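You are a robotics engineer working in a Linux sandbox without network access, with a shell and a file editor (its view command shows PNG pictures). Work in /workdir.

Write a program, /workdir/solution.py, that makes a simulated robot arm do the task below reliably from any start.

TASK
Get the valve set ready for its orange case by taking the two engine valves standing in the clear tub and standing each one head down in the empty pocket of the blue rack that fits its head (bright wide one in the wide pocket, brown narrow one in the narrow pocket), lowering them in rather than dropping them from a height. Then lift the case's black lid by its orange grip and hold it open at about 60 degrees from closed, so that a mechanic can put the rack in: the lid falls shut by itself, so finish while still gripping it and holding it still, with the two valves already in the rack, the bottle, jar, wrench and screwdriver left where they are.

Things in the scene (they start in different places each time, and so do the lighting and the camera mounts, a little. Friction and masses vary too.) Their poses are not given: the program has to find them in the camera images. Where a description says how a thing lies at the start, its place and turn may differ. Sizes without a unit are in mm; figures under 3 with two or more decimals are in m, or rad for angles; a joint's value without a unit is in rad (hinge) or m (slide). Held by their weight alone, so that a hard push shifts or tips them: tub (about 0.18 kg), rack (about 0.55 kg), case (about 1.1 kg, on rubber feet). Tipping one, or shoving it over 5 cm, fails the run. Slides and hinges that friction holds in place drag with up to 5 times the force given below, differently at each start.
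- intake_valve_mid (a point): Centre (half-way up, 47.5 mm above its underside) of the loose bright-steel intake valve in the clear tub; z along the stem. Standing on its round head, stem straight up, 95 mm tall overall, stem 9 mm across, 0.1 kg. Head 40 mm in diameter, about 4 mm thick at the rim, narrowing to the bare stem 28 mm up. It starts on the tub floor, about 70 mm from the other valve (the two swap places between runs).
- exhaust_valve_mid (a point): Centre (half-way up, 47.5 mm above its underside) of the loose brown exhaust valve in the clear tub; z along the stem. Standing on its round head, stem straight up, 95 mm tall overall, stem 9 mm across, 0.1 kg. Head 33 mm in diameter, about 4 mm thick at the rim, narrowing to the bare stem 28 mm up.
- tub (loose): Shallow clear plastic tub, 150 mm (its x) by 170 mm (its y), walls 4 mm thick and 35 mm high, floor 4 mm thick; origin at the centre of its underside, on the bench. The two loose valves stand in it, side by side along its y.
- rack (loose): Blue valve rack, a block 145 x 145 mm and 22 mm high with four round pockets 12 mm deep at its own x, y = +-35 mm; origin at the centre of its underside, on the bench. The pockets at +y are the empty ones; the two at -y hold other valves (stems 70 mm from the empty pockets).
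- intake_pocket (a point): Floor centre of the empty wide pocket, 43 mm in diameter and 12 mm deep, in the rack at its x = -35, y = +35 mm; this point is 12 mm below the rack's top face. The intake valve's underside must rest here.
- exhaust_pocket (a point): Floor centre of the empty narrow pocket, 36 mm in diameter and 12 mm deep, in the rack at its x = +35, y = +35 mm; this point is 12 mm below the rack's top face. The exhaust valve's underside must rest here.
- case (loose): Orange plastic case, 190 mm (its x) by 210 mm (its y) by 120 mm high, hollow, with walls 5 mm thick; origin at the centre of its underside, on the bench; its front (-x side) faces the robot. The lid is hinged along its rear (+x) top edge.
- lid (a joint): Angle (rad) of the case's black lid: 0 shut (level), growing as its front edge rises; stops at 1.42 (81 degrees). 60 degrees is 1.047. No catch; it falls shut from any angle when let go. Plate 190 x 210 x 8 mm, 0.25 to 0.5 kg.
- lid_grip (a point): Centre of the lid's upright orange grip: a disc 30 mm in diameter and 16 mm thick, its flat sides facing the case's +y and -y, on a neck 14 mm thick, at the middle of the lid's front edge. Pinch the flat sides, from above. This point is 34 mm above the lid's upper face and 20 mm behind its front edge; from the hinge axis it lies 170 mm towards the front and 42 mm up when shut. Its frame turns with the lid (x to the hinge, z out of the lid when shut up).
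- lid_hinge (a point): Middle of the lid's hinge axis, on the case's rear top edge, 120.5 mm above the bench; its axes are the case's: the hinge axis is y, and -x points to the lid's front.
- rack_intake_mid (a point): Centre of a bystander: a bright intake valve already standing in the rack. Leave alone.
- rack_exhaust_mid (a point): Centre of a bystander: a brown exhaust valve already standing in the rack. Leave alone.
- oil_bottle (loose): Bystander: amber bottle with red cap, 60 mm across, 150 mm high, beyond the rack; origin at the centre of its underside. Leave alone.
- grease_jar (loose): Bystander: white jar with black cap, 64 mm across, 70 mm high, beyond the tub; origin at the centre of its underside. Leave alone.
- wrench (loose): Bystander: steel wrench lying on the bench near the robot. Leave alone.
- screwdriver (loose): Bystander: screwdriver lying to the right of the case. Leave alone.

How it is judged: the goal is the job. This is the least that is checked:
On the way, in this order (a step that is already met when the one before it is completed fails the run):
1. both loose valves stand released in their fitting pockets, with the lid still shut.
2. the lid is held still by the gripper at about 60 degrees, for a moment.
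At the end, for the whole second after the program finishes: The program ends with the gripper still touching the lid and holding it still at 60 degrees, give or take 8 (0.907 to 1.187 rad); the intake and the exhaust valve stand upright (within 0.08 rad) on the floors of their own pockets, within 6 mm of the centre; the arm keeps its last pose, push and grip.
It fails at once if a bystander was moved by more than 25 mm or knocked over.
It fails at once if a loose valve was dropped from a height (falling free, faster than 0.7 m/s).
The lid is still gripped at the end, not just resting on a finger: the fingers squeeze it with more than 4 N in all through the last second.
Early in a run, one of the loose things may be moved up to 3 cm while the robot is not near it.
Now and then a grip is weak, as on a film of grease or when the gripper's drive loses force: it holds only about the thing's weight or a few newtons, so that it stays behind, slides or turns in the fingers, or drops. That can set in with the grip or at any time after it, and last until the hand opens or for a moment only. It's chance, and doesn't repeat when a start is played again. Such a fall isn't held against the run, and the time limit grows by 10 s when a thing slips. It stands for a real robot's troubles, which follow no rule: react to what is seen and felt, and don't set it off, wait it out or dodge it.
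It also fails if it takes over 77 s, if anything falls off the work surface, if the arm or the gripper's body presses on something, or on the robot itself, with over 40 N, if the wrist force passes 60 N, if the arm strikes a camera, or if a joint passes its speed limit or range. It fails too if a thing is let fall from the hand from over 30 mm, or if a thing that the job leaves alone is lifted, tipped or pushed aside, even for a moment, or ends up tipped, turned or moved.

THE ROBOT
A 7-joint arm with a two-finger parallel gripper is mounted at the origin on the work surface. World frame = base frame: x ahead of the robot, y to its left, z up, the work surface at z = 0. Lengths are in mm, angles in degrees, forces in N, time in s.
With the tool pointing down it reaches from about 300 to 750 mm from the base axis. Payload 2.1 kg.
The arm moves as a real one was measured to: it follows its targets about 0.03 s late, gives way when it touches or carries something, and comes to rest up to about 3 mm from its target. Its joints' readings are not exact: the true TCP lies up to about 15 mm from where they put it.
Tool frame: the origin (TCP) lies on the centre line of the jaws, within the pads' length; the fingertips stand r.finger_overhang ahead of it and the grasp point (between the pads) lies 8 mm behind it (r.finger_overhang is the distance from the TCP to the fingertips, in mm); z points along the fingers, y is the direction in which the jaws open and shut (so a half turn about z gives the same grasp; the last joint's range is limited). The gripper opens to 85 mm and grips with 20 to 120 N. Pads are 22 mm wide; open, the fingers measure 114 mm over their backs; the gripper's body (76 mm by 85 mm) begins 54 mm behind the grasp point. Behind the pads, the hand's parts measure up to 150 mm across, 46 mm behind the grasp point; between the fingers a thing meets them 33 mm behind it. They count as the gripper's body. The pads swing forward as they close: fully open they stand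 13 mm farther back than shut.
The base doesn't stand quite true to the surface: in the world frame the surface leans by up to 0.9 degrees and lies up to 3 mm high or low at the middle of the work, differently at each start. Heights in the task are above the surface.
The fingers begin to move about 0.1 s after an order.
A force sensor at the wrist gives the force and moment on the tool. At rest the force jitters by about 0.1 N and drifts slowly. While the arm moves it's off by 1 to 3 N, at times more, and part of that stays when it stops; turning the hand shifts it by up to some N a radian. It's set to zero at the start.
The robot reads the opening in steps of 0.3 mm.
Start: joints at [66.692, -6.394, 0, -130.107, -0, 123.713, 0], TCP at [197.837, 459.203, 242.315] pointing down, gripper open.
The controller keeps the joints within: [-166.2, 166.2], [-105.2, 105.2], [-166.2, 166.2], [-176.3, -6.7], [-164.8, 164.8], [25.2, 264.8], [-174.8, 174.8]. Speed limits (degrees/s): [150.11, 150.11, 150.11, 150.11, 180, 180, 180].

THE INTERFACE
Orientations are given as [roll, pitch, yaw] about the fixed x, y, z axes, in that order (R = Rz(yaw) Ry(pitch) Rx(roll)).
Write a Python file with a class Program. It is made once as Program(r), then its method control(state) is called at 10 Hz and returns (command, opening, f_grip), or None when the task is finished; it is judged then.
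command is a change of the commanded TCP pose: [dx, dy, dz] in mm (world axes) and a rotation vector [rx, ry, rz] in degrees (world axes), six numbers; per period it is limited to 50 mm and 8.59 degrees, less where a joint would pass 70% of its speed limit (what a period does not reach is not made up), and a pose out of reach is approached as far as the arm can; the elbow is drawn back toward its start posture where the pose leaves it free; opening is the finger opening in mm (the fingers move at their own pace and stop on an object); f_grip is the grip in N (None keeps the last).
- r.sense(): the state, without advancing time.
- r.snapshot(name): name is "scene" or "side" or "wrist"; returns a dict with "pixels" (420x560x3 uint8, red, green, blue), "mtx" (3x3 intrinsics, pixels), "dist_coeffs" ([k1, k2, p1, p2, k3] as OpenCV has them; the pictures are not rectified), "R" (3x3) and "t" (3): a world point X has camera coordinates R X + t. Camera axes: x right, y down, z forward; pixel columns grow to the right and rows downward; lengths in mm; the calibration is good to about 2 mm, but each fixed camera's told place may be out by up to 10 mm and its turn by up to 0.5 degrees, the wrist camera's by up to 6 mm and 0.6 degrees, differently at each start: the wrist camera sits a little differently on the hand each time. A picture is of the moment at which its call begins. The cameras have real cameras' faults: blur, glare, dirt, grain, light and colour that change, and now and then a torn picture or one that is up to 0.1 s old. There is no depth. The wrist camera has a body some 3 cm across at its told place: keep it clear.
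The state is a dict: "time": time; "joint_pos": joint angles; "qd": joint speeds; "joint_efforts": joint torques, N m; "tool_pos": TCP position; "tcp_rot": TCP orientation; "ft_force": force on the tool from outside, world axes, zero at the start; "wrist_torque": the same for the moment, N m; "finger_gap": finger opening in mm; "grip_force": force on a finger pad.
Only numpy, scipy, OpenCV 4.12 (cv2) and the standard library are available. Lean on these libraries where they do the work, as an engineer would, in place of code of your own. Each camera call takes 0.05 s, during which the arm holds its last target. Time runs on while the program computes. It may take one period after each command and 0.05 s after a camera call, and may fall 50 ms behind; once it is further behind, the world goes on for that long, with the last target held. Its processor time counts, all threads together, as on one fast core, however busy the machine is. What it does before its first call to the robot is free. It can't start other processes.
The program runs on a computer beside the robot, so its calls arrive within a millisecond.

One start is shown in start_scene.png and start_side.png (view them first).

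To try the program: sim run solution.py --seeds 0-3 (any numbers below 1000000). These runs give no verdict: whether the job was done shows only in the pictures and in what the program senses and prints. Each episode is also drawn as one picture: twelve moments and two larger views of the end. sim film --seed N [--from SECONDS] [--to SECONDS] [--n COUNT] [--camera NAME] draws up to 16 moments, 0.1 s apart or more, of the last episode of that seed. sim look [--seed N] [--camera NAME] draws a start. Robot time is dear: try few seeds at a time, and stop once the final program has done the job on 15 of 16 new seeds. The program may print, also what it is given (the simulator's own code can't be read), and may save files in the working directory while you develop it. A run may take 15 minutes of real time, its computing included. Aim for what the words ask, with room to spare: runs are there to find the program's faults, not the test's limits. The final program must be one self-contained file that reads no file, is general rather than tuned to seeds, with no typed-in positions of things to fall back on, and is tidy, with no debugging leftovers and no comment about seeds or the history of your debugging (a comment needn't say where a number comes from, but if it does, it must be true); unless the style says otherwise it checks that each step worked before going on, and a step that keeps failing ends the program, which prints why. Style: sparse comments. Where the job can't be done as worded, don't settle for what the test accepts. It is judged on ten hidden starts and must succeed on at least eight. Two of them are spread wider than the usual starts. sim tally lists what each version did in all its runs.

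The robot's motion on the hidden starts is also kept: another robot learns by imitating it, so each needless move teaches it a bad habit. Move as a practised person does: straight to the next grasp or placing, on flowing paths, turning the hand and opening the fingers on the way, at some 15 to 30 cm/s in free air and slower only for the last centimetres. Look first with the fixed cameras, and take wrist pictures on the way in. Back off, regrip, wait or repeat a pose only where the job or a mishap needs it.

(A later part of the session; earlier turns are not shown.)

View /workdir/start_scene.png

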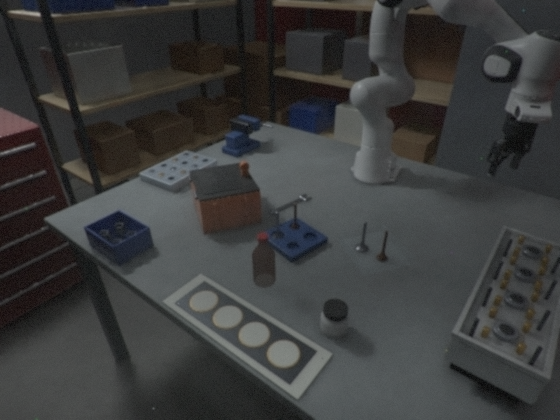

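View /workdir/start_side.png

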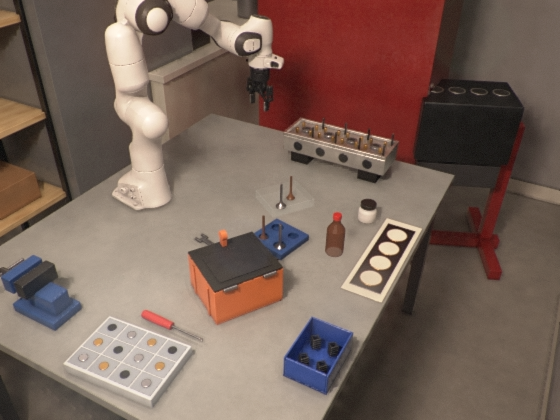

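```bash
cd /workdir; cat > vis.py <<'E'
"""Stand two engine valves in their rack, then hold the case's lid open at 60 degrees."""
from collections import namedtuple

import cv2
import numpy as np
from scipy.spatial.transform import Rotation

cv2.setNumThreads(1)

Valve = namedtuple("Valve", "name radius pocket brown")
EXHAUST = Valve("exhaust", 16.5, np.array([35.0, 35.0, 10.0]), True)
INTAKE = Valve("intake", 20.0, np.array([-35.0, 35.0, 10.0]), False)
VALVE_LENGTH, STEM_RADIUS, TUB_FLOOR = 95.0, 4.5, 4.0
RACK_HALF, RACK_TOP, POCKET_DEPTH = 72.5, 22.0, 12.0
POCKETS = [(35, 35, 18.0), (-35, 35, 21.5), (-35, -35, 18.0), (35, -35, 21.5)]
CASE_X, CASE_Y, CASE_TOP, LID_TOP = 95.0, 105.0, 120.0, 128.5
GRIP, HINGE = np.array([-75.0, 0.0, 162.5]), np.array([95.0, 0.0, 120.5])
GRIP_RADIUS, GRIP_THICKNESS = 15.0, 16.0
REACH = (280.0, 780.0)
UP = np.array([0.0, 0.0, 1.0])


# ---------------------------------------------------------------- geometry

def euler(angles):
    return Rotation.from_euler("xyz", angles, degrees=True).as_matrix()


def unit(v):
    return v / np.maximum(np.linalg.norm(v, axis=-1, keepdims=True), 1e-9)


class Pose:
    def __init__(self, p, R=None):
        self.p = np.array(p, float)
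        self.R = np.eye(3) if R is None else R

    def world(self, points):
        return np.asarray(points, float) @ self.R.T + self.p

    def local(self, points):
        return (np.asarray(points, float) - self.p) @ self.R

    @property
    def yaw(self):
        return np.degrees(np.arctan2(self.R[1, 0], self.R[0, 0]))


def tool_pose(state):
    return Pose(state["tool_pos"], euler(state["tcp_rot"]))


def box(x, y, z0, z1, centre=(0, 0)):
    return np.array([[centre[0] + a, centre[1] + b, c] for a in (-x, x) for b in (-y, y) for c in (z0, z1)], float)


def line(a, b, n):
    """Rows of [point, tangent] along a segment."""
    a, b = np.array(a, float), np.array(b, float)
    return np.hstack([np.linspace(a, b, n), np.tile(unit(b - a), (n, 1))])


def ring(centre, radius, n):
    a = np.arange(n) * 2 * np.pi / n
    out = np.c_[np.cos(a), np.sin(a), 0 * a]
    return np.hstack([np.array(centre, float) + radius * out, np.cross(UP, out)])


def tip_reach(gap):
    """How far the fingertips stand ahead of the TCP."""
    return np.interp(gap, [0, 20, 40, 50, 60, 70, 85], [11, 10.7, 9.1, 7.6, 5.7, 3.1, -2])


# ---------------------------------------------------------------- pictures

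class View:
    """A picture with its camera. A wrist picture also knows where the hand hides the scene."""

    def __init__(self, picture, state=None, mount=None):
        self.K, self.k = np.array(picture["mtx"]), np.array(picture["dist_coeffs"])
        R = np.array(picture["R"])
        self.camera = Pose(-R.T @ np.array(picture["t"]), R.T)
        self.image = picture["pixels"].astype(np.float32)
        self.clear = np.ones(self.image.shape[:2], np.float32)
        if state is None:
            bench = self.sample(self.image, self.project(bench_grid(25).reshape(-1, 3)))
        else:
            self.tool, self.gap = tool_pose(state), state["finger_gap"]
            bench = self.image[:230:6, ::6].reshape(-1, 3)
            if mount is not None:
                self.camera = Pose(self.tool.world(mount.local(self.tool.local(self.camera.p))),
                                   self.tool.R @ mount.R.T @ self.tool.R.T @ self.camera.R)
                self.hide_hand()
        self.image *= 128 / np.maximum(np.median(bench, axis=0), 8)
        self.log = cv2.log(cv2.GaussianBlur(self.image, (0, 0), 0.8) + 12)
        self.warmth = self.log[..., 0] - self.log[..., 2]

    def hide_hand(self):
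        half, tip = self.gap / 2, tip_reach(self.gap)
        for side in (-1, 1):
            pad = box(12, 5, tip - 38, tip + 1, (0, side * (half + 4)))
            back = box(9, 8, tip - 45, tip - 9, (0, side * (half + 10)))
            link = [[-21, side * (half - 2), tip - 38], [-12, side * (half + 36), tip - 30],
                    [-16, side * 74, -62], [-20, side * 74, -90], [-20, side * 5, -95], [15, side * 60, -95]]
            for part in (pad, back, link, box(40, 42, -100, -62)):
                self.hide(self.tool.world(part))

    def hide(self, points):
        hull = cv2.convexHull(np.clip(self.project(points), -3000, 3000).astype(np.int32))
        cv2.fillConvexPoly(self.clear, hull, 0)

    def project(self, points):
        q = self.camera.local(points)
        xy = q[..., :2] / np.maximum(q[..., 2:], 1)
        r2 = np.minimum((xy ** 2).sum(-1, keepdims=True), 2.5)
        return xy * (1 + r2 * (self.k[0] + r2 * self.k[1])) * self.K[[0, 1], [0, 1]] + self.K[:2, 2]

    def onto(self, points, z):
        """Carry points along their lines of sight to the plane at height z."""
        eye = self.camera.p
        return eye + (points - eye) * (z - eye[2]) / (points[..., 2:] - eye[2])

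    @staticmethod
    def sample(image, uv, border=cv2.BORDER_REPLICATE):
        flat = uv.ndim == 2
        out = cv2.remap(image, (uv[None] if flat else uv).astype(np.float32), None, cv2.INTER_LINEAR,
                        borderMode=border)
        return out[0] if flat else out

    def visible(self, uv):
        return self.sample(self.clear, uv, cv2.BORDER_CONSTANT) > 0.99


def plane_grid(centre, half, step, z):
    a = np.arange(-round(half / step), round(half / step) + 1) * step
    x, y = np.meshgrid(centre[0] + a, centre[1] + a)
    return np.dstack([x, y, np.full(x.shape, z)])


def bench_grid(step, z=0.0):
    """The part of the bench in front of the arm."""
    x, y = np.meshgrid(np.arange(REACH[0], REACH[1], step), np.arange(-500.0, 500.0, step))
    return np.dstack([x, y, np.full(x.shape, z)])


def peak(score):
    return np.unravel_index(np.argmax(score), score.shape)


# ---------------------------------------------------------------- coarse search by colour

Look = namedtuple("Look", "hue plane size parts")
RACK_LOOK = Look(-1, RACK_TOP, 150, [
    (box(92, 92, -5, 27), -1), (box(RACK_HALF, RACK_HALF, 0, RACK_TOP), 1),
    (ring((-35, -35, 18), 15, 8)[:, :3], -3), (ring((35, -35, 18), 18, 8)[:, :3], -3)])
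CASE_LOOK = Look(1, LID_TOP, 330, [
    (box(115, 125, -10, 140), -1), (box(CASE_X, CASE_Y, 0, CASE_TOP), 1),
    (box(CASE_X, CASE_Y, CASE_TOP, LID_TOP), -1), (box(13, 8, LID_TOP + 5, GRIP[2] + 13, GRIP), 6)])


def colour_map(view, look):
    """+1 where the picture has the thing's colour, -1 where it hasn't."""
    return np.clip((look.hue * view.warmth - 0.38) / 0.15, -1, 1)


def colour_blob(views, look):
    """Middle of the largest patch of the thing's colour within reach."""
    grid = bench_grid(8, look.plane / 2)
    seen = sum(np.maximum(v.sample(colour_map(v, look), v.project(grid)), 0) for v in views)
    seen *= np.hypot(grid[..., 0], grid[..., 1]) < REACH[1]
    return grid[peak(cv2.GaussianBlur(seen, (0, 0), 7))] * [1, 1, 0]


def match_colour(views, look, centre, span, yaws, step):
    """Slide the thing's painted shape over top views of the bench; returns a pose and a score up to 1."""
    n = round(look.size / step)
    grid = plane_grid(centre, (n + round(span / step)) * step, step, centre[2] + look.plane)
    maps = []
    for view in views:
        uv = view.project(grid)
        maps.append((view.sample(colour_map(view, look), uv) + 1) * view.visible(uv) / 2)
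    best = (-np.inf, None)
    for yaw in yaws:
        pose, score, area = Pose(centre, euler([0, 0, yaw])), 0, 0
        for view, seen in zip(views, maps):
            shape = np.zeros((2 * n + 1, 2 * n + 1), np.float32)
            for points, value in look.parts:
                flat = (view.onto(pose.world(points), grid[0, 0, 2])[:, :2] - centre[:2]) / step + n
                cv2.fillConvexPoly(shape, cv2.convexHull((flat * 16).astype(np.int32)), value, shift=4)
            score = score + cv2.matchTemplate(seen.astype(np.float32), shape, cv2.TM_CCORR)
            area += shape[shape > 0].sum()
        i, j = peak(score)
        if score[i, j] / area > best[0]:
            best = (score[i, j] / area, Pose([*grid[i + n, j + n, :2], centre[2]], pose.R))
    return best[1], best[0]


def spot_brown_valve(views, avoid):
    """Where both fixed cameras see a thin, dark, warm upright line."""
    grid = bench_grid(4)
    total, scores = 0, []
    for view in views:
        kernel = np.ones((1, 9), np.uint8)
        dark = cv2.morphologyEx(cv2.blur(view.log[..., 2], (1, 3)), cv2.MORPH_BLACKHAT, kernel)
        warm = cv2.morphologyEx(cv2.blur(view.warmth, (1, 3)), cv2.MORPH_TOPHAT, kernel)
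        ridge = np.sqrt(np.minimum(dark, 0.6) * np.minimum(warm, 0.3))
        along = np.sort([view.sample(ridge, view.project(grid + z * UP)) for z in np.linspace(20, 90, 8)], axis=0)
        head = view.sample(view.warmth, view.project(grid + 10 * UP))
        scores.append(along[:6].mean(0) * np.clip(0.4 + head / 0.5, 0.2, 1))
        total = total + np.sqrt(cv2.dilate(scores[-1], np.ones((7, 7), np.uint8)))
    free = np.hypot(grid[..., 0], grid[..., 1]) < REACH[1]
    for pose, half in avoid:
        free &= np.abs(pose.local(grid)[..., :2]).max(-1) > half
    total = cv2.GaussianBlur(total * free, (0, 0), 2)
    at = peak(total)
    return grid[at] + TUB_FLOOR * UP, total[at]


# ---------------------------------------------------------------- fine fit to edges

def box_outline(eye, x, y, low, high, n):
    """A box's silhouette from above: the lower edge of the faces that show, the upper edge of the others."""
    corners = np.array([[x, -y], [x, y], [-x, y], [-x, -y]])
    rows = []
    for a, b in zip(corners, np.roll(corners, -1, 0)):
        middle = (a + b) / 2
        z = low if (eye[:2] - middle) @ middle > 0 else high
        rows.append(line([*(0.95 * a + 0.05 * b), z], [*(0.05 * a + 0.95 * b), z], n))
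    return np.vstack(rows)


def rack_outline(eye):
    return box_outline(eye, RACK_HALF, RACK_HALF, 0, RACK_TOP, 30)


def rack_edges(eye):
    return np.vstack([rack_outline(eye)] + [ring((x, y, RACK_TOP), r, 28) for x, y, r in POCKETS])


def grip_outline(eye):
    rim = ring((0, 0, 0), GRIP_RADIUS, 40)[:, [0, 2, 1, 3, 5, 4]]
    sight = eye - GRIP
    facing = (sight - rim[:, :3])[:, [0, 2]].__mul__(rim[:, [0, 2]]).sum(1) > 0
    rows = []
    for side in (-1, 1):
        flat_shows = side * sight[1] > GRIP_THICKNESS / 2
        rows.append(rim[(facing != flat_shows) & (rim[:, 2] > -6)] + [*GRIP + [0, side * GRIP_THICKNESS / 2, 0], 0, 0, 0])
    bearing = np.arctan2(sight[2], sight[0])
    spread = np.arccos(GRIP_RADIUS / np.hypot(sight[0], sight[2]))
    far = GRIP + GRIP_RADIUS * np.array([np.cos(bearing - spread), 0, np.sin(bearing - spread)])
    return np.vstack(rows + [line(far - [0, 6, 0], far + [0, 6, 0], 12)])


def case_edges(eye):
    return np.vstack([box_outline(eye, CASE_X, CASE_Y, CASE_TOP, LID_TOP, 40), grip_outline(eye)])


def head_outline(valve, eye):
    rim = ring((0, 0, 0), valve.radius, 48)
    facing = unit(rim[:, :3]) @ unit(eye * [1, 1, 0])
    rim[:, 2] = np.where(((eye - rim[:, :3]) * rim[:, :3]).sum(1) > 0, 1.0, 3.0)
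    return rim[facing > -0.9]


def valve_outline(valve, eye):
    toward = unit(eye * [1, 1, 0] + [1e-3, 0, 0])
    across = STEM_RADIUS * np.cross(UP, toward)
    cap = ring((0, 0, VALVE_LENGTH - 0.5), STEM_RADIUS, 20)
    rows = [head_outline(valve, eye), cap[cap[:, :3] @ toward < 0]]
    return np.vstack(rows + [line(s * across + 45 * UP, s * across + 88 * UP, 10) for s in (-1, 1)])


def finger_outline(gap):
    tip, rows = tip_reach(gap), []
    for side in (-1, 1):
        inner, outer = side * gap / 2, side * (gap / 2 + 7.3)
        rows += [line([-8, inner, tip], [8, inner, tip], 10),
                 line([11, inner, tip - 3], [11, inner, tip - 16], 10),
                 line([-11, inner + 1.5 * side, tip], [-11, outer - 1.5 * side, tip], 10),
                 line([-11, outer, tip - 2], [-11, outer, tip - 10], 5)]
    return np.vstack(rows)


def edge_frames(view, pose, rows):
    points = pose.world(rows[:, :3])
    uv = view.project(points)
    along = unit(view.project(points + 0.1 * rows[:, 3:] @ pose.R.T) - uv)
    return points, uv, along, along[:, ::-1] * [1, -1]


def fit_edges(view, outline, pose, slack, reaches=(5, 3, 2), image=None, contrast=5.0):
    """Move a pose until its outline lies on the picture's edges.

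    slack is the expected error of the pose (mm and degrees, world axes).
    Returns the pose and the share of the visible outline that found an edge.
    """
    image = view.image if image is None else image
    slack = np.array(slack, float) * np.repeat([1, np.pi / 180], 3)
    moved, support = np.zeros(6), 0.0
    for reach in reaches:
        points, uv, along, normal = edge_frames(view, pose, outline(pose.local(view.camera.p)))
        keep = view.visible(uv + reach * normal) & view.visible(uv - reach * normal)
        if keep.sum() < 15:
            return pose, 0.0
        points, uv, along, normal = points[keep], uv[keep], along[keep], normal[keep]
        offsets = np.arange(-reach - 1.25, reach + 1.3, 0.25)
        scan = uv[:, None] + offsets[:, None] * normal[:, None]
        profile = sum(view.sample(image, scan + s * along[:, None]) for s in (-1, 0, 1)) / 3
        profile = profile.reshape(len(uv), len(offsets), -1)
        slope = np.sqrt(((profile[:, 6:] - profile[:, :-6]) ** 2).mean(2))
        offsets = offsets[3:-3]
        crest = (slope[:, 1:-1] >= slope[:, 2:]) & (slope[:, 1:-1] > slope[:, :-2])
        merit = crest * slope[:, 1:-1] * np.exp(-0.5 * (offsets[1:-1] / reach) ** 2)
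        at, rows = merit.argmax(1) + 1, np.arange(len(uv))
        a, b, c = (slope[rows, at + i] for i in (-1, 0, 1))
        error = offsets[at] + 0.125 * np.clip((c - a) / np.maximum(2 * b - a - c, 1e-6), -1, 1)
        strength = np.clip(b / contrast - 0.5, 0, 1) * (merit.max(1) > 0)
        motions = list(np.eye(3)) + [np.cross(axis, points - pose.p) for axis in np.eye(3)]
        J = np.stack([((view.project(points + 1e-3 * m) - uv) * normal).sum(1) * 1e3 for m in motions], 1) * slack
        x = np.zeros(6)
        for scale in np.geomspace(reach, 0.3 * reach, 5):
            w = strength / (1 + ((error - J @ x) / scale) ** 2) ** 2
            x = np.linalg.solve(J.T @ (J * w[:, None]) + np.eye(6), J.T @ (w * error) - moved)
        moved += x
        pose = Pose(pose.p + x[:3] * slack[:3], Rotation.from_rotvec(x[3:] * slack[3:]).as_matrix() @ pose.R)
        support = np.mean(strength * (np.abs(error - J @ x) < 1))
    return pose, support


def edge_field(image, contrast):
    """Edge directions with their angles doubled, so that dark-to-light and light-to-dark count alike."""
    gx, gy = (cv2.Sobel(image, cv2.CV_32F, *d, scale=1 / 8) for d in ((1, 0), (0, 1)))
    xx, yy, xy = ((a * b).mean(2) for a, b in ((gx, gx), (gy, gy), (gx, gy)))
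    norm = xx + yy + contrast ** 2
    return (xx - yy) / norm, 2 * xy / norm


def find_mount(view):
    """Pose of the fingers in the tool frame as the told wrist camera sees them."""
    rows = finger_outline(view.gap)
    points, uv, _, normal = edge_frames(view, view.tool, rows)
    cos2, sin2 = edge_field(cv2.GaussianBlur(view.image, (0, 0), 1.2), 3.0)
    shifts = np.mgrid[-9:9.1:0.75, -9:9.1:0.75, -7.5:7.6:1.5].reshape(3, -1).T @ view.tool.R.T
    uv = view.project(points[::2] + shifts[:, None])
    nx, ny = normal[::2].T
    score = (view.sample(cos2, uv) * (nx * nx - ny * ny) + view.sample(sin2, uv) * 2 * nx * ny).mean(1)
    start = Pose(view.tool.p + shifts[score.argmax()], view.tool.R)
    pose, support = fit_edges(view, lambda eye: rows, start, [3, 3, 3, 0.1, 0.1, 0.4], (3, 2, 2))
    return Pose(view.tool.local(pose.p), view.tool.R.T @ pose.R), support


def find_heads(view, valve, centre, span, count):
    """Likeliest places for a round head of this size and colour on the level of centre."""
    grid = plane_grid(centre, span + 25, 1.0, centre[2] + 2)
    uv = view.project(grid)
    seen = view.visible(uv).astype(np.float32)
    cos2, sin2 = edge_field(cv2.GaussianBlur(view.sample(view.image, uv), (0, 0), 1.0), 3.0)
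    y, x = np.mgrid[-25:26, -25:26]
    band = np.exp(-0.5 * (np.hypot(x, y) - valve.radius) ** 2)
    angle = 2 * np.arctan2(y, x)
    score = (cv2.filter2D(cos2 * seen, -1, band * np.cos(angle))
             + cv2.filter2D(sin2 * seen, -1, band * np.sin(angle))) / band.sum()
    warmth = cv2.blur(view.sample(view.warmth, uv), (19, 19))
    score *= (warmth > 0.25) == valve.brown
    score, grid = score[25:-25, 25:-25], grid[25:-25, 25:-25]
    heads = []
    for _ in range(count):
        at = peak(score)
        if score[at] > 0.15:
            heads.append(grid[at] - 2 * UP)
        score[np.linalg.norm(grid - grid[at], axis=2) < 10] = 0
    return heads


def find_valve(view, valve, centre, span, allowed=lambda p: True):
    """Underside centre of an upright valve, or None."""
    best, found = 0.5, None
    for head in filter(allowed, find_heads(view, valve, centre, span, 3)):
        for rise in (-12, 0, 12):
            start = Pose(view.onto(head, head[2] + rise))
            pose, support = fit_edges(view, lambda eye: valve_outline(valve, eye), start,
                                      [8, 8, 8, 0.5, 0.5, 0], (4, 2, 2))
            if support > best:
                best, found = support, pose.p
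        if best > 0.75:
            break
    return found, best


def find_rack(view, guess, span):
    pose = guess
    if span:
        pose, _ = match_colour([view], RACK_LOOK, guess.p, span, guess.yaw + np.arange(-12, 13, 4), 3)
    pose, _ = fit_edges(view, rack_outline, pose, [8, 8, 8, 0.1, 0.1, 4], (10, 5), view.warmth, 0.05)
    return fit_edges(view, rack_edges, pose, [3, 3, 3, 1, 1, 2], (3, 2, 1.5))


def find_case(view, guess, span):
    pose = guess
    for reach, step in ((span, 5), (12, 3)) if span else ():
        pose, _ = match_colour([view], CASE_LOOK._replace(size=180), pose.p, reach, pose.yaw + np.arange(-6, 7, 3), step)
    return fit_edges(view, case_edges, pose, [8, 8, 8, 0.5, 0.5, 4], (12, 8, 4, 2, 2))
E
cat > t1.py <<'E'
import pickle,time,glob,sys
from vis import *
np.set_printoptions(precision=2,suppress=True,linewidth=200)
def draw(im,view,pose,fn,col=(0,255,0),f=2):
    rows=fn(pose.local(view.camera.p)); uv=view.project(pose.world(rows[:,:3]))
    for u in uv: cv2.circle(im,tuple(((u+.5)*f*8-4).astype(int)),6,col,-1,cv2.LINE_AA,3)
def base(view,f=2):
    im=np.clip(view.image,0,255).astype(np.uint8).copy()
    im[view.clear==0,1]//=2
    return cv2.resize(im,None,fx=f,fy=f,interpolation=cv2.INTER_CUBIC)
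if __name__=='__main__':
  out=[];out2=[]
  for k in range(6):
    P,L=pickle.load(open('d/s%d.pkl'%k,'rb'))
    t=time.process_time()
    vs=[View(P[0]),View(P[1])]
    c=colour_blob(vs,RACK_LOOK); rack,s1=match_colour(vs,RACK_LOOK,c,60,np.arange(-60,61,5),5); t1=time.process_time()
    c2=colour_blob(vs,CASE_LOOK); case,s2=match_colour(vs,CASE_LOOK,c2,100,np.arange(-65,66,5),8); t2=time.process_time()
    v,s3=spot_brown_valve(vs,[(rack,90),(case,120)]); t3=time.process_time()
    print(k,c,rack.p,rack.yaw,round(s1,2),'|',c2,case.p,case.yaw,round(s2,2),'|',v,s3,np.diff([t,t1,t2,t3]))
    for i in (10,8,6,5,2):
        t=time.process_time()
        w=View(P[i],P[i]['st']); m,s=find_mount(w); print('   mount',i,m.p,Rotation.from_matrix(m.R).as_rotvec(degrees=True),round(s,2),round(time.process_time()-t,3))
    for i in (6,8,10):
        t=time.process_time()
        w=View(P[i],P[i]['st'],m); im=base(w); T=[time.process_time()]
        r,s=find_rack(w,rack,50); draw(im,w,r,rack_edges);T.append(time.process_time())
        print('   ',i,'rack',r.p,Rotation.from_matrix(r.R).as_euler('xyz',degrees=True),round(s,2),end=' ')
        for val in (EXHAUST,INTAKE):
            p,s=find_valve(w,val,v,110,lambda p:np.abs(rack.local(p)[:2]).max()>80);T.append(time.process_time())
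            print(p,round(s,2),end=' ')
            if p is not None: draw(im,w,Pose(p),lambda e:valve_outline(val,e))
        if i==10:
            r,s=find_case(w,case,50); draw(im,w,r,case_edges);print('case',r.p,round(r.yaw,1),round(s,2),end=' ');T.append(time.process_time())
        draw(im,w,w.tool,lambda e:finger_outline(w.gap),(255,255,0))
        print(np.diff([t]+T)); out.append(im)
  for j in range(3): cv2.imwrite('d/m%d.png'%j,np.vstack([np.hstack([out[6*j+i],out[6*j+3+i]]) for i in range(3)])[...,::-1])
E
OMP_NUM_THREADS=1 python3 t1.py
```

View /workdir/d/m1.png

```text
0 [560.  20.   0.] [550.   5.   0.] -15.000000000000002 0.6 | [ 632. -228.    0.] [ 576. -300.    0.] -9.999999999999998 0.66 | [600. 284.   4.] 0.8653865 [0.07 0.06 0.08]
   mount 10 [ 4.54  3.55 -0.54] [-0.    0.   -0.12] 0.94 0.097
   mount 8 [8.24 4.28 7.25] [-0.   0.  -0.1] 0.87 0.085
   mount 6 [ 4.4   3.5  -1.04] [-0.    0.   -0.14] 0.97 0.084
   mount 5 [ 4.34  3.47 -1.01] [ 0.    0.   -0.06] 1.0 0.082
   mount 2 [ 3.98  3.66 -2.47] [-0.01  0.   -0.22] 0.71 0.084
    6 rack [554.43   6.27   2.43] [  0.11  -0.73 -12.15] 0.96 None 0.5 [525.67 215.5   15.93] 0.65 [0.02 0.03 0.05 0.07]
    8 rack [552.59   4.78   5.72] [ -0.17  -0.45 -12.2 ] 0.86 [603.42 291.28   3.87] 0.97 [545.55 243.79   6.64] 0.92 [0.02 0.03 0.07 0.07]
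    10 rack [559.61  16.28 -18.49] [ -0.74  -0.38 -12.15] 0.69 None 0.5 [548.78 223.72  16.84] 0.74 case [ 600.45 -322.83   -0.33] -12.1 1.0 [0.02 0.03 0.05 0.07 0.03]
1 [568.  36.   0.] [578.  21.   0.] 0.0 0.35 | [ 640. -196.    0.] [ 568. -228.    0.] 0.0 0.7 | [652. 268.   4.] 0.959916 [0.06 0.06 0.08]
   mount 10 [-2.69 -1.88  2.05] [0.   0.   0.17] 0.84 0.079
   mount 8 [-1.   -1.91  6.13] [ 0.01 -0.    0.12] 1.0 0.085
   mount 6 [-2.42 -1.99  2.59] [0.01 0.   0.25] 1.0 0.074
   mount 5 [-2.55 -1.99  2.09] [0.01 0.   0.32] 1.0 0.077
   mount 2 [-3.08 -1.51  0.12] [0.01 0.   0.29] 0.64 0.078
    6 rack [565.39 -14.81   3.13] [ 0.14  0.2  12.8 ] 0.12 None 0.5 None 0.5 [0.02 0.03 0.04 0.04]
    8 rack [589.25  33.36   4.77] [ 0.04 -0.43 -3.32] 0.98 None 0.5 [626.62 344.82   8.48] 0.95 [0.02 0.03 0.04 0.06]
    10 rack [529.78  48.02 -15.38] [-0.95  0.4  -2.11] 0.26 None 0.5 None 0.5 case [ 544.3  -218.87   -1.26] -4.2 0.99 [0.01 0.02 0.05 0.04 0.03]
2 [480.  20.   0.] [475.   5.   0.] -9.999999999999998 0.57 | [ 584. -268.    0.] [ 512. -268.    0.] -45.00000000000001 0.68 | [468. 244.   4.] 0.99376315 [0.07 0.07 0.08]
   mount 10 [ 1.97 -0.84 -1.5 ] [0.   0.   0.06] 0.84 0.081
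   mount 8 [ 2.86 -0.62  0.38] [ 0.   -0.   -0.02] 1.0 0.078
   mount 6 [ 1.52 -0.67 -2.61] [0.01 0.   0.07] 1.0 0.078
   mount 5 [ 1.45 -0.68 -2.69] [0.01 0.   0.1 ] 0.99 0.079
   mount 2 [ 1.57 -0.87 -3.12] [-0.    0.   -0.05] 0.65 0.079
    6 rack [469.22  10.27   0.56] [ 0.75 -1.87 -6.91] 0.94 [466.48 249.9   -1.49] 0.96 [492.04 176.04  -3.67] 0.92 [0.02 0.03 0.06 0.07]
    8 rack [468.48   6.74   1.11] [-0.09 -1.19 -7.07] 0.89 [463.9  249.77  -0.53] 0.99 [488.97 178.78  -3.43] 0.9 [0.01 0.03 0.06 0.06]
    10 rack [466.59   5.15  -5.68] [ 0.59 -0.79 -6.52] 0.92 None 0.5 [489.08 181.97  -9.39] 1.0 case [ 525.71 -288.22   -2.36] -42.1 0.96 [0.02 0.03 0.05 0.06 0.04]
3 [432. 140.   0.] [432.  95.   0.] 15.000000000000002 0.23 | [ 608. -108.    0.] [ 544. -164.    0.] -9.999999999999998 0.63 | [664. 244.   4.] 0.98677343 [0.07 0.06 0.08]
   mount 10 [ 0.62 -0.58  4.28] [0.01 0.   0.22] 0.98 0.079
   mount 8 [ 1.59 -0.51  6.44] [-0.    0.   -0.05] 1.0 0.085
   mount 6 [ 0.85 -0.53  4.86] [ 0.    0.   -0.04] 0.96 0.064
   mount 5 [ 0.59 -0.55  4.37] [0.   0.   0.02] 1.0 0.064
   mount 2 [ 0.47 -0.43  3.42] [-0.    0.   -0.17] 0.76 0.066
    6 rack [457.5   96.81   5.5 ] [-0.5  -0.42 16.52] 0.95 None 0.5 None 0.5 [0.02 0.03 0.04 0.05]
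    8 rack [456.42  94.28   7.13] [-0.27 -0.27 16.85] 0.88 None 0.5 None 0.5 [0.02 0.03 0.04 0.07]
    10 rack [454.14  93.99  -0.23] [ 0.11 -0.44 16.74] 0.95 [688.23 263.52  -7.19] 0.82 [624.93 190.9   10.96] 0.89 case [ 548.99 -184.9     4.93] -15.3 0.26 [0.02 0.03 0.06 0.06 0.03]
4 [624. 196.   0.] [619. 186.   0.] -9.999999999999998 0.41 | [ 632. -108.    0.] [ 576. -180.    0.] 9.999999999999998 0.45 | [472. 400.   4.] 0.55784416 [0.07 0.06 0.08]
   mount 10 [5.58 3.22 3.38] [-0.    0.   -0.16] 0.92 0.061
   mount 8 [8.2  3.73 8.66] [ 0.   -0.    0.05] 0.96 0.066
   mount 6 [5.81 3.24 3.27] [-0.    0.   -0.09] 0.95 0.059
   mount 5 [5.74 3.25 3.18] [-0.    0.   -0.04] 1.0 0.056
   mount 2 [5.46 3.18 2.17] [-0.01  0.   -0.16] 0.67 0.059
    6 rack [568.05 134.98   0.02] [ -0.     0.   -21.97] 0.0 [480.03 397.65   4.93] 1.0 [494.75 332.35  10.05] 1.0 [0.01 0.02 0.05 0.07]
    8 rack [630.23 175.4    2.87] [  1.01  -0.07 -11.43] 0.8 [477.94 405.51  -5.6 ] 1.0 [494.1  335.69   0.27] 1.0 [0.02 0.04 0.07 0.07]
    10 rack [629.03 174.08  -1.94] [  0.43  -0.71 -11.95] 0.92 None 0.5 None 0.5 case [ 590.3  -223.17    5.79] 3.1 0.94 [0.02 0.02 0.04 0.03 0.02]
5 [432. 132.   0.] [462.  82.   0.] 9.999999999999998 0.19 | [ 608. -220.    0.] [ 568. -124.    0.] 25.0 0.42 | [392. 300.   4.] 0.8888404 [0.06 0.05 0.06]
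   mount 10 [ 0.24 -0.02 -3.24] [0.   0.   0.04] 0.85 0.061
   mount 8 [2.87 0.09 2.99] [-0.  -0.   0.1] 1.0 0.071
   mount 6 [ 0.17 -0.1  -3.28] [-0.  0.  0.] 1.0 0.073
   mount 5 [-0.02 -0.04 -3.53] [0.   0.   0.05] 1.0 0.073
   mount 2 [-0.24 -0.42 -4.86] [-0.    0.    0.01] 0.74 0.065
    6 rack [477.28  77.6    0.82] [-1.32 -1.41 -0.82] 0.73 [409.15 304.21  -3.83] 0.92 [456.87 243.97  -1.65] 0.92 [0.01 0.03 0.06 0.06]
    8 rack [474.93  76.49   4.4 ] [-0.52 -0.95 -0.76] 0.98 [407.76 303.65  -2.99] 0.95 [454.22 243.28   3.67] 0.83 [0.01 0.03 0.06 0.06]
    10 rack [473.36  71.94   0.67] [-1.09 -1.47 -0.83] 0.87 None 0.5 None 0.5 case [ 579.6  -116.17   -5.4 ] 19.7 0.95 [0.01 0.03 0.04 0.04 0.03]
```

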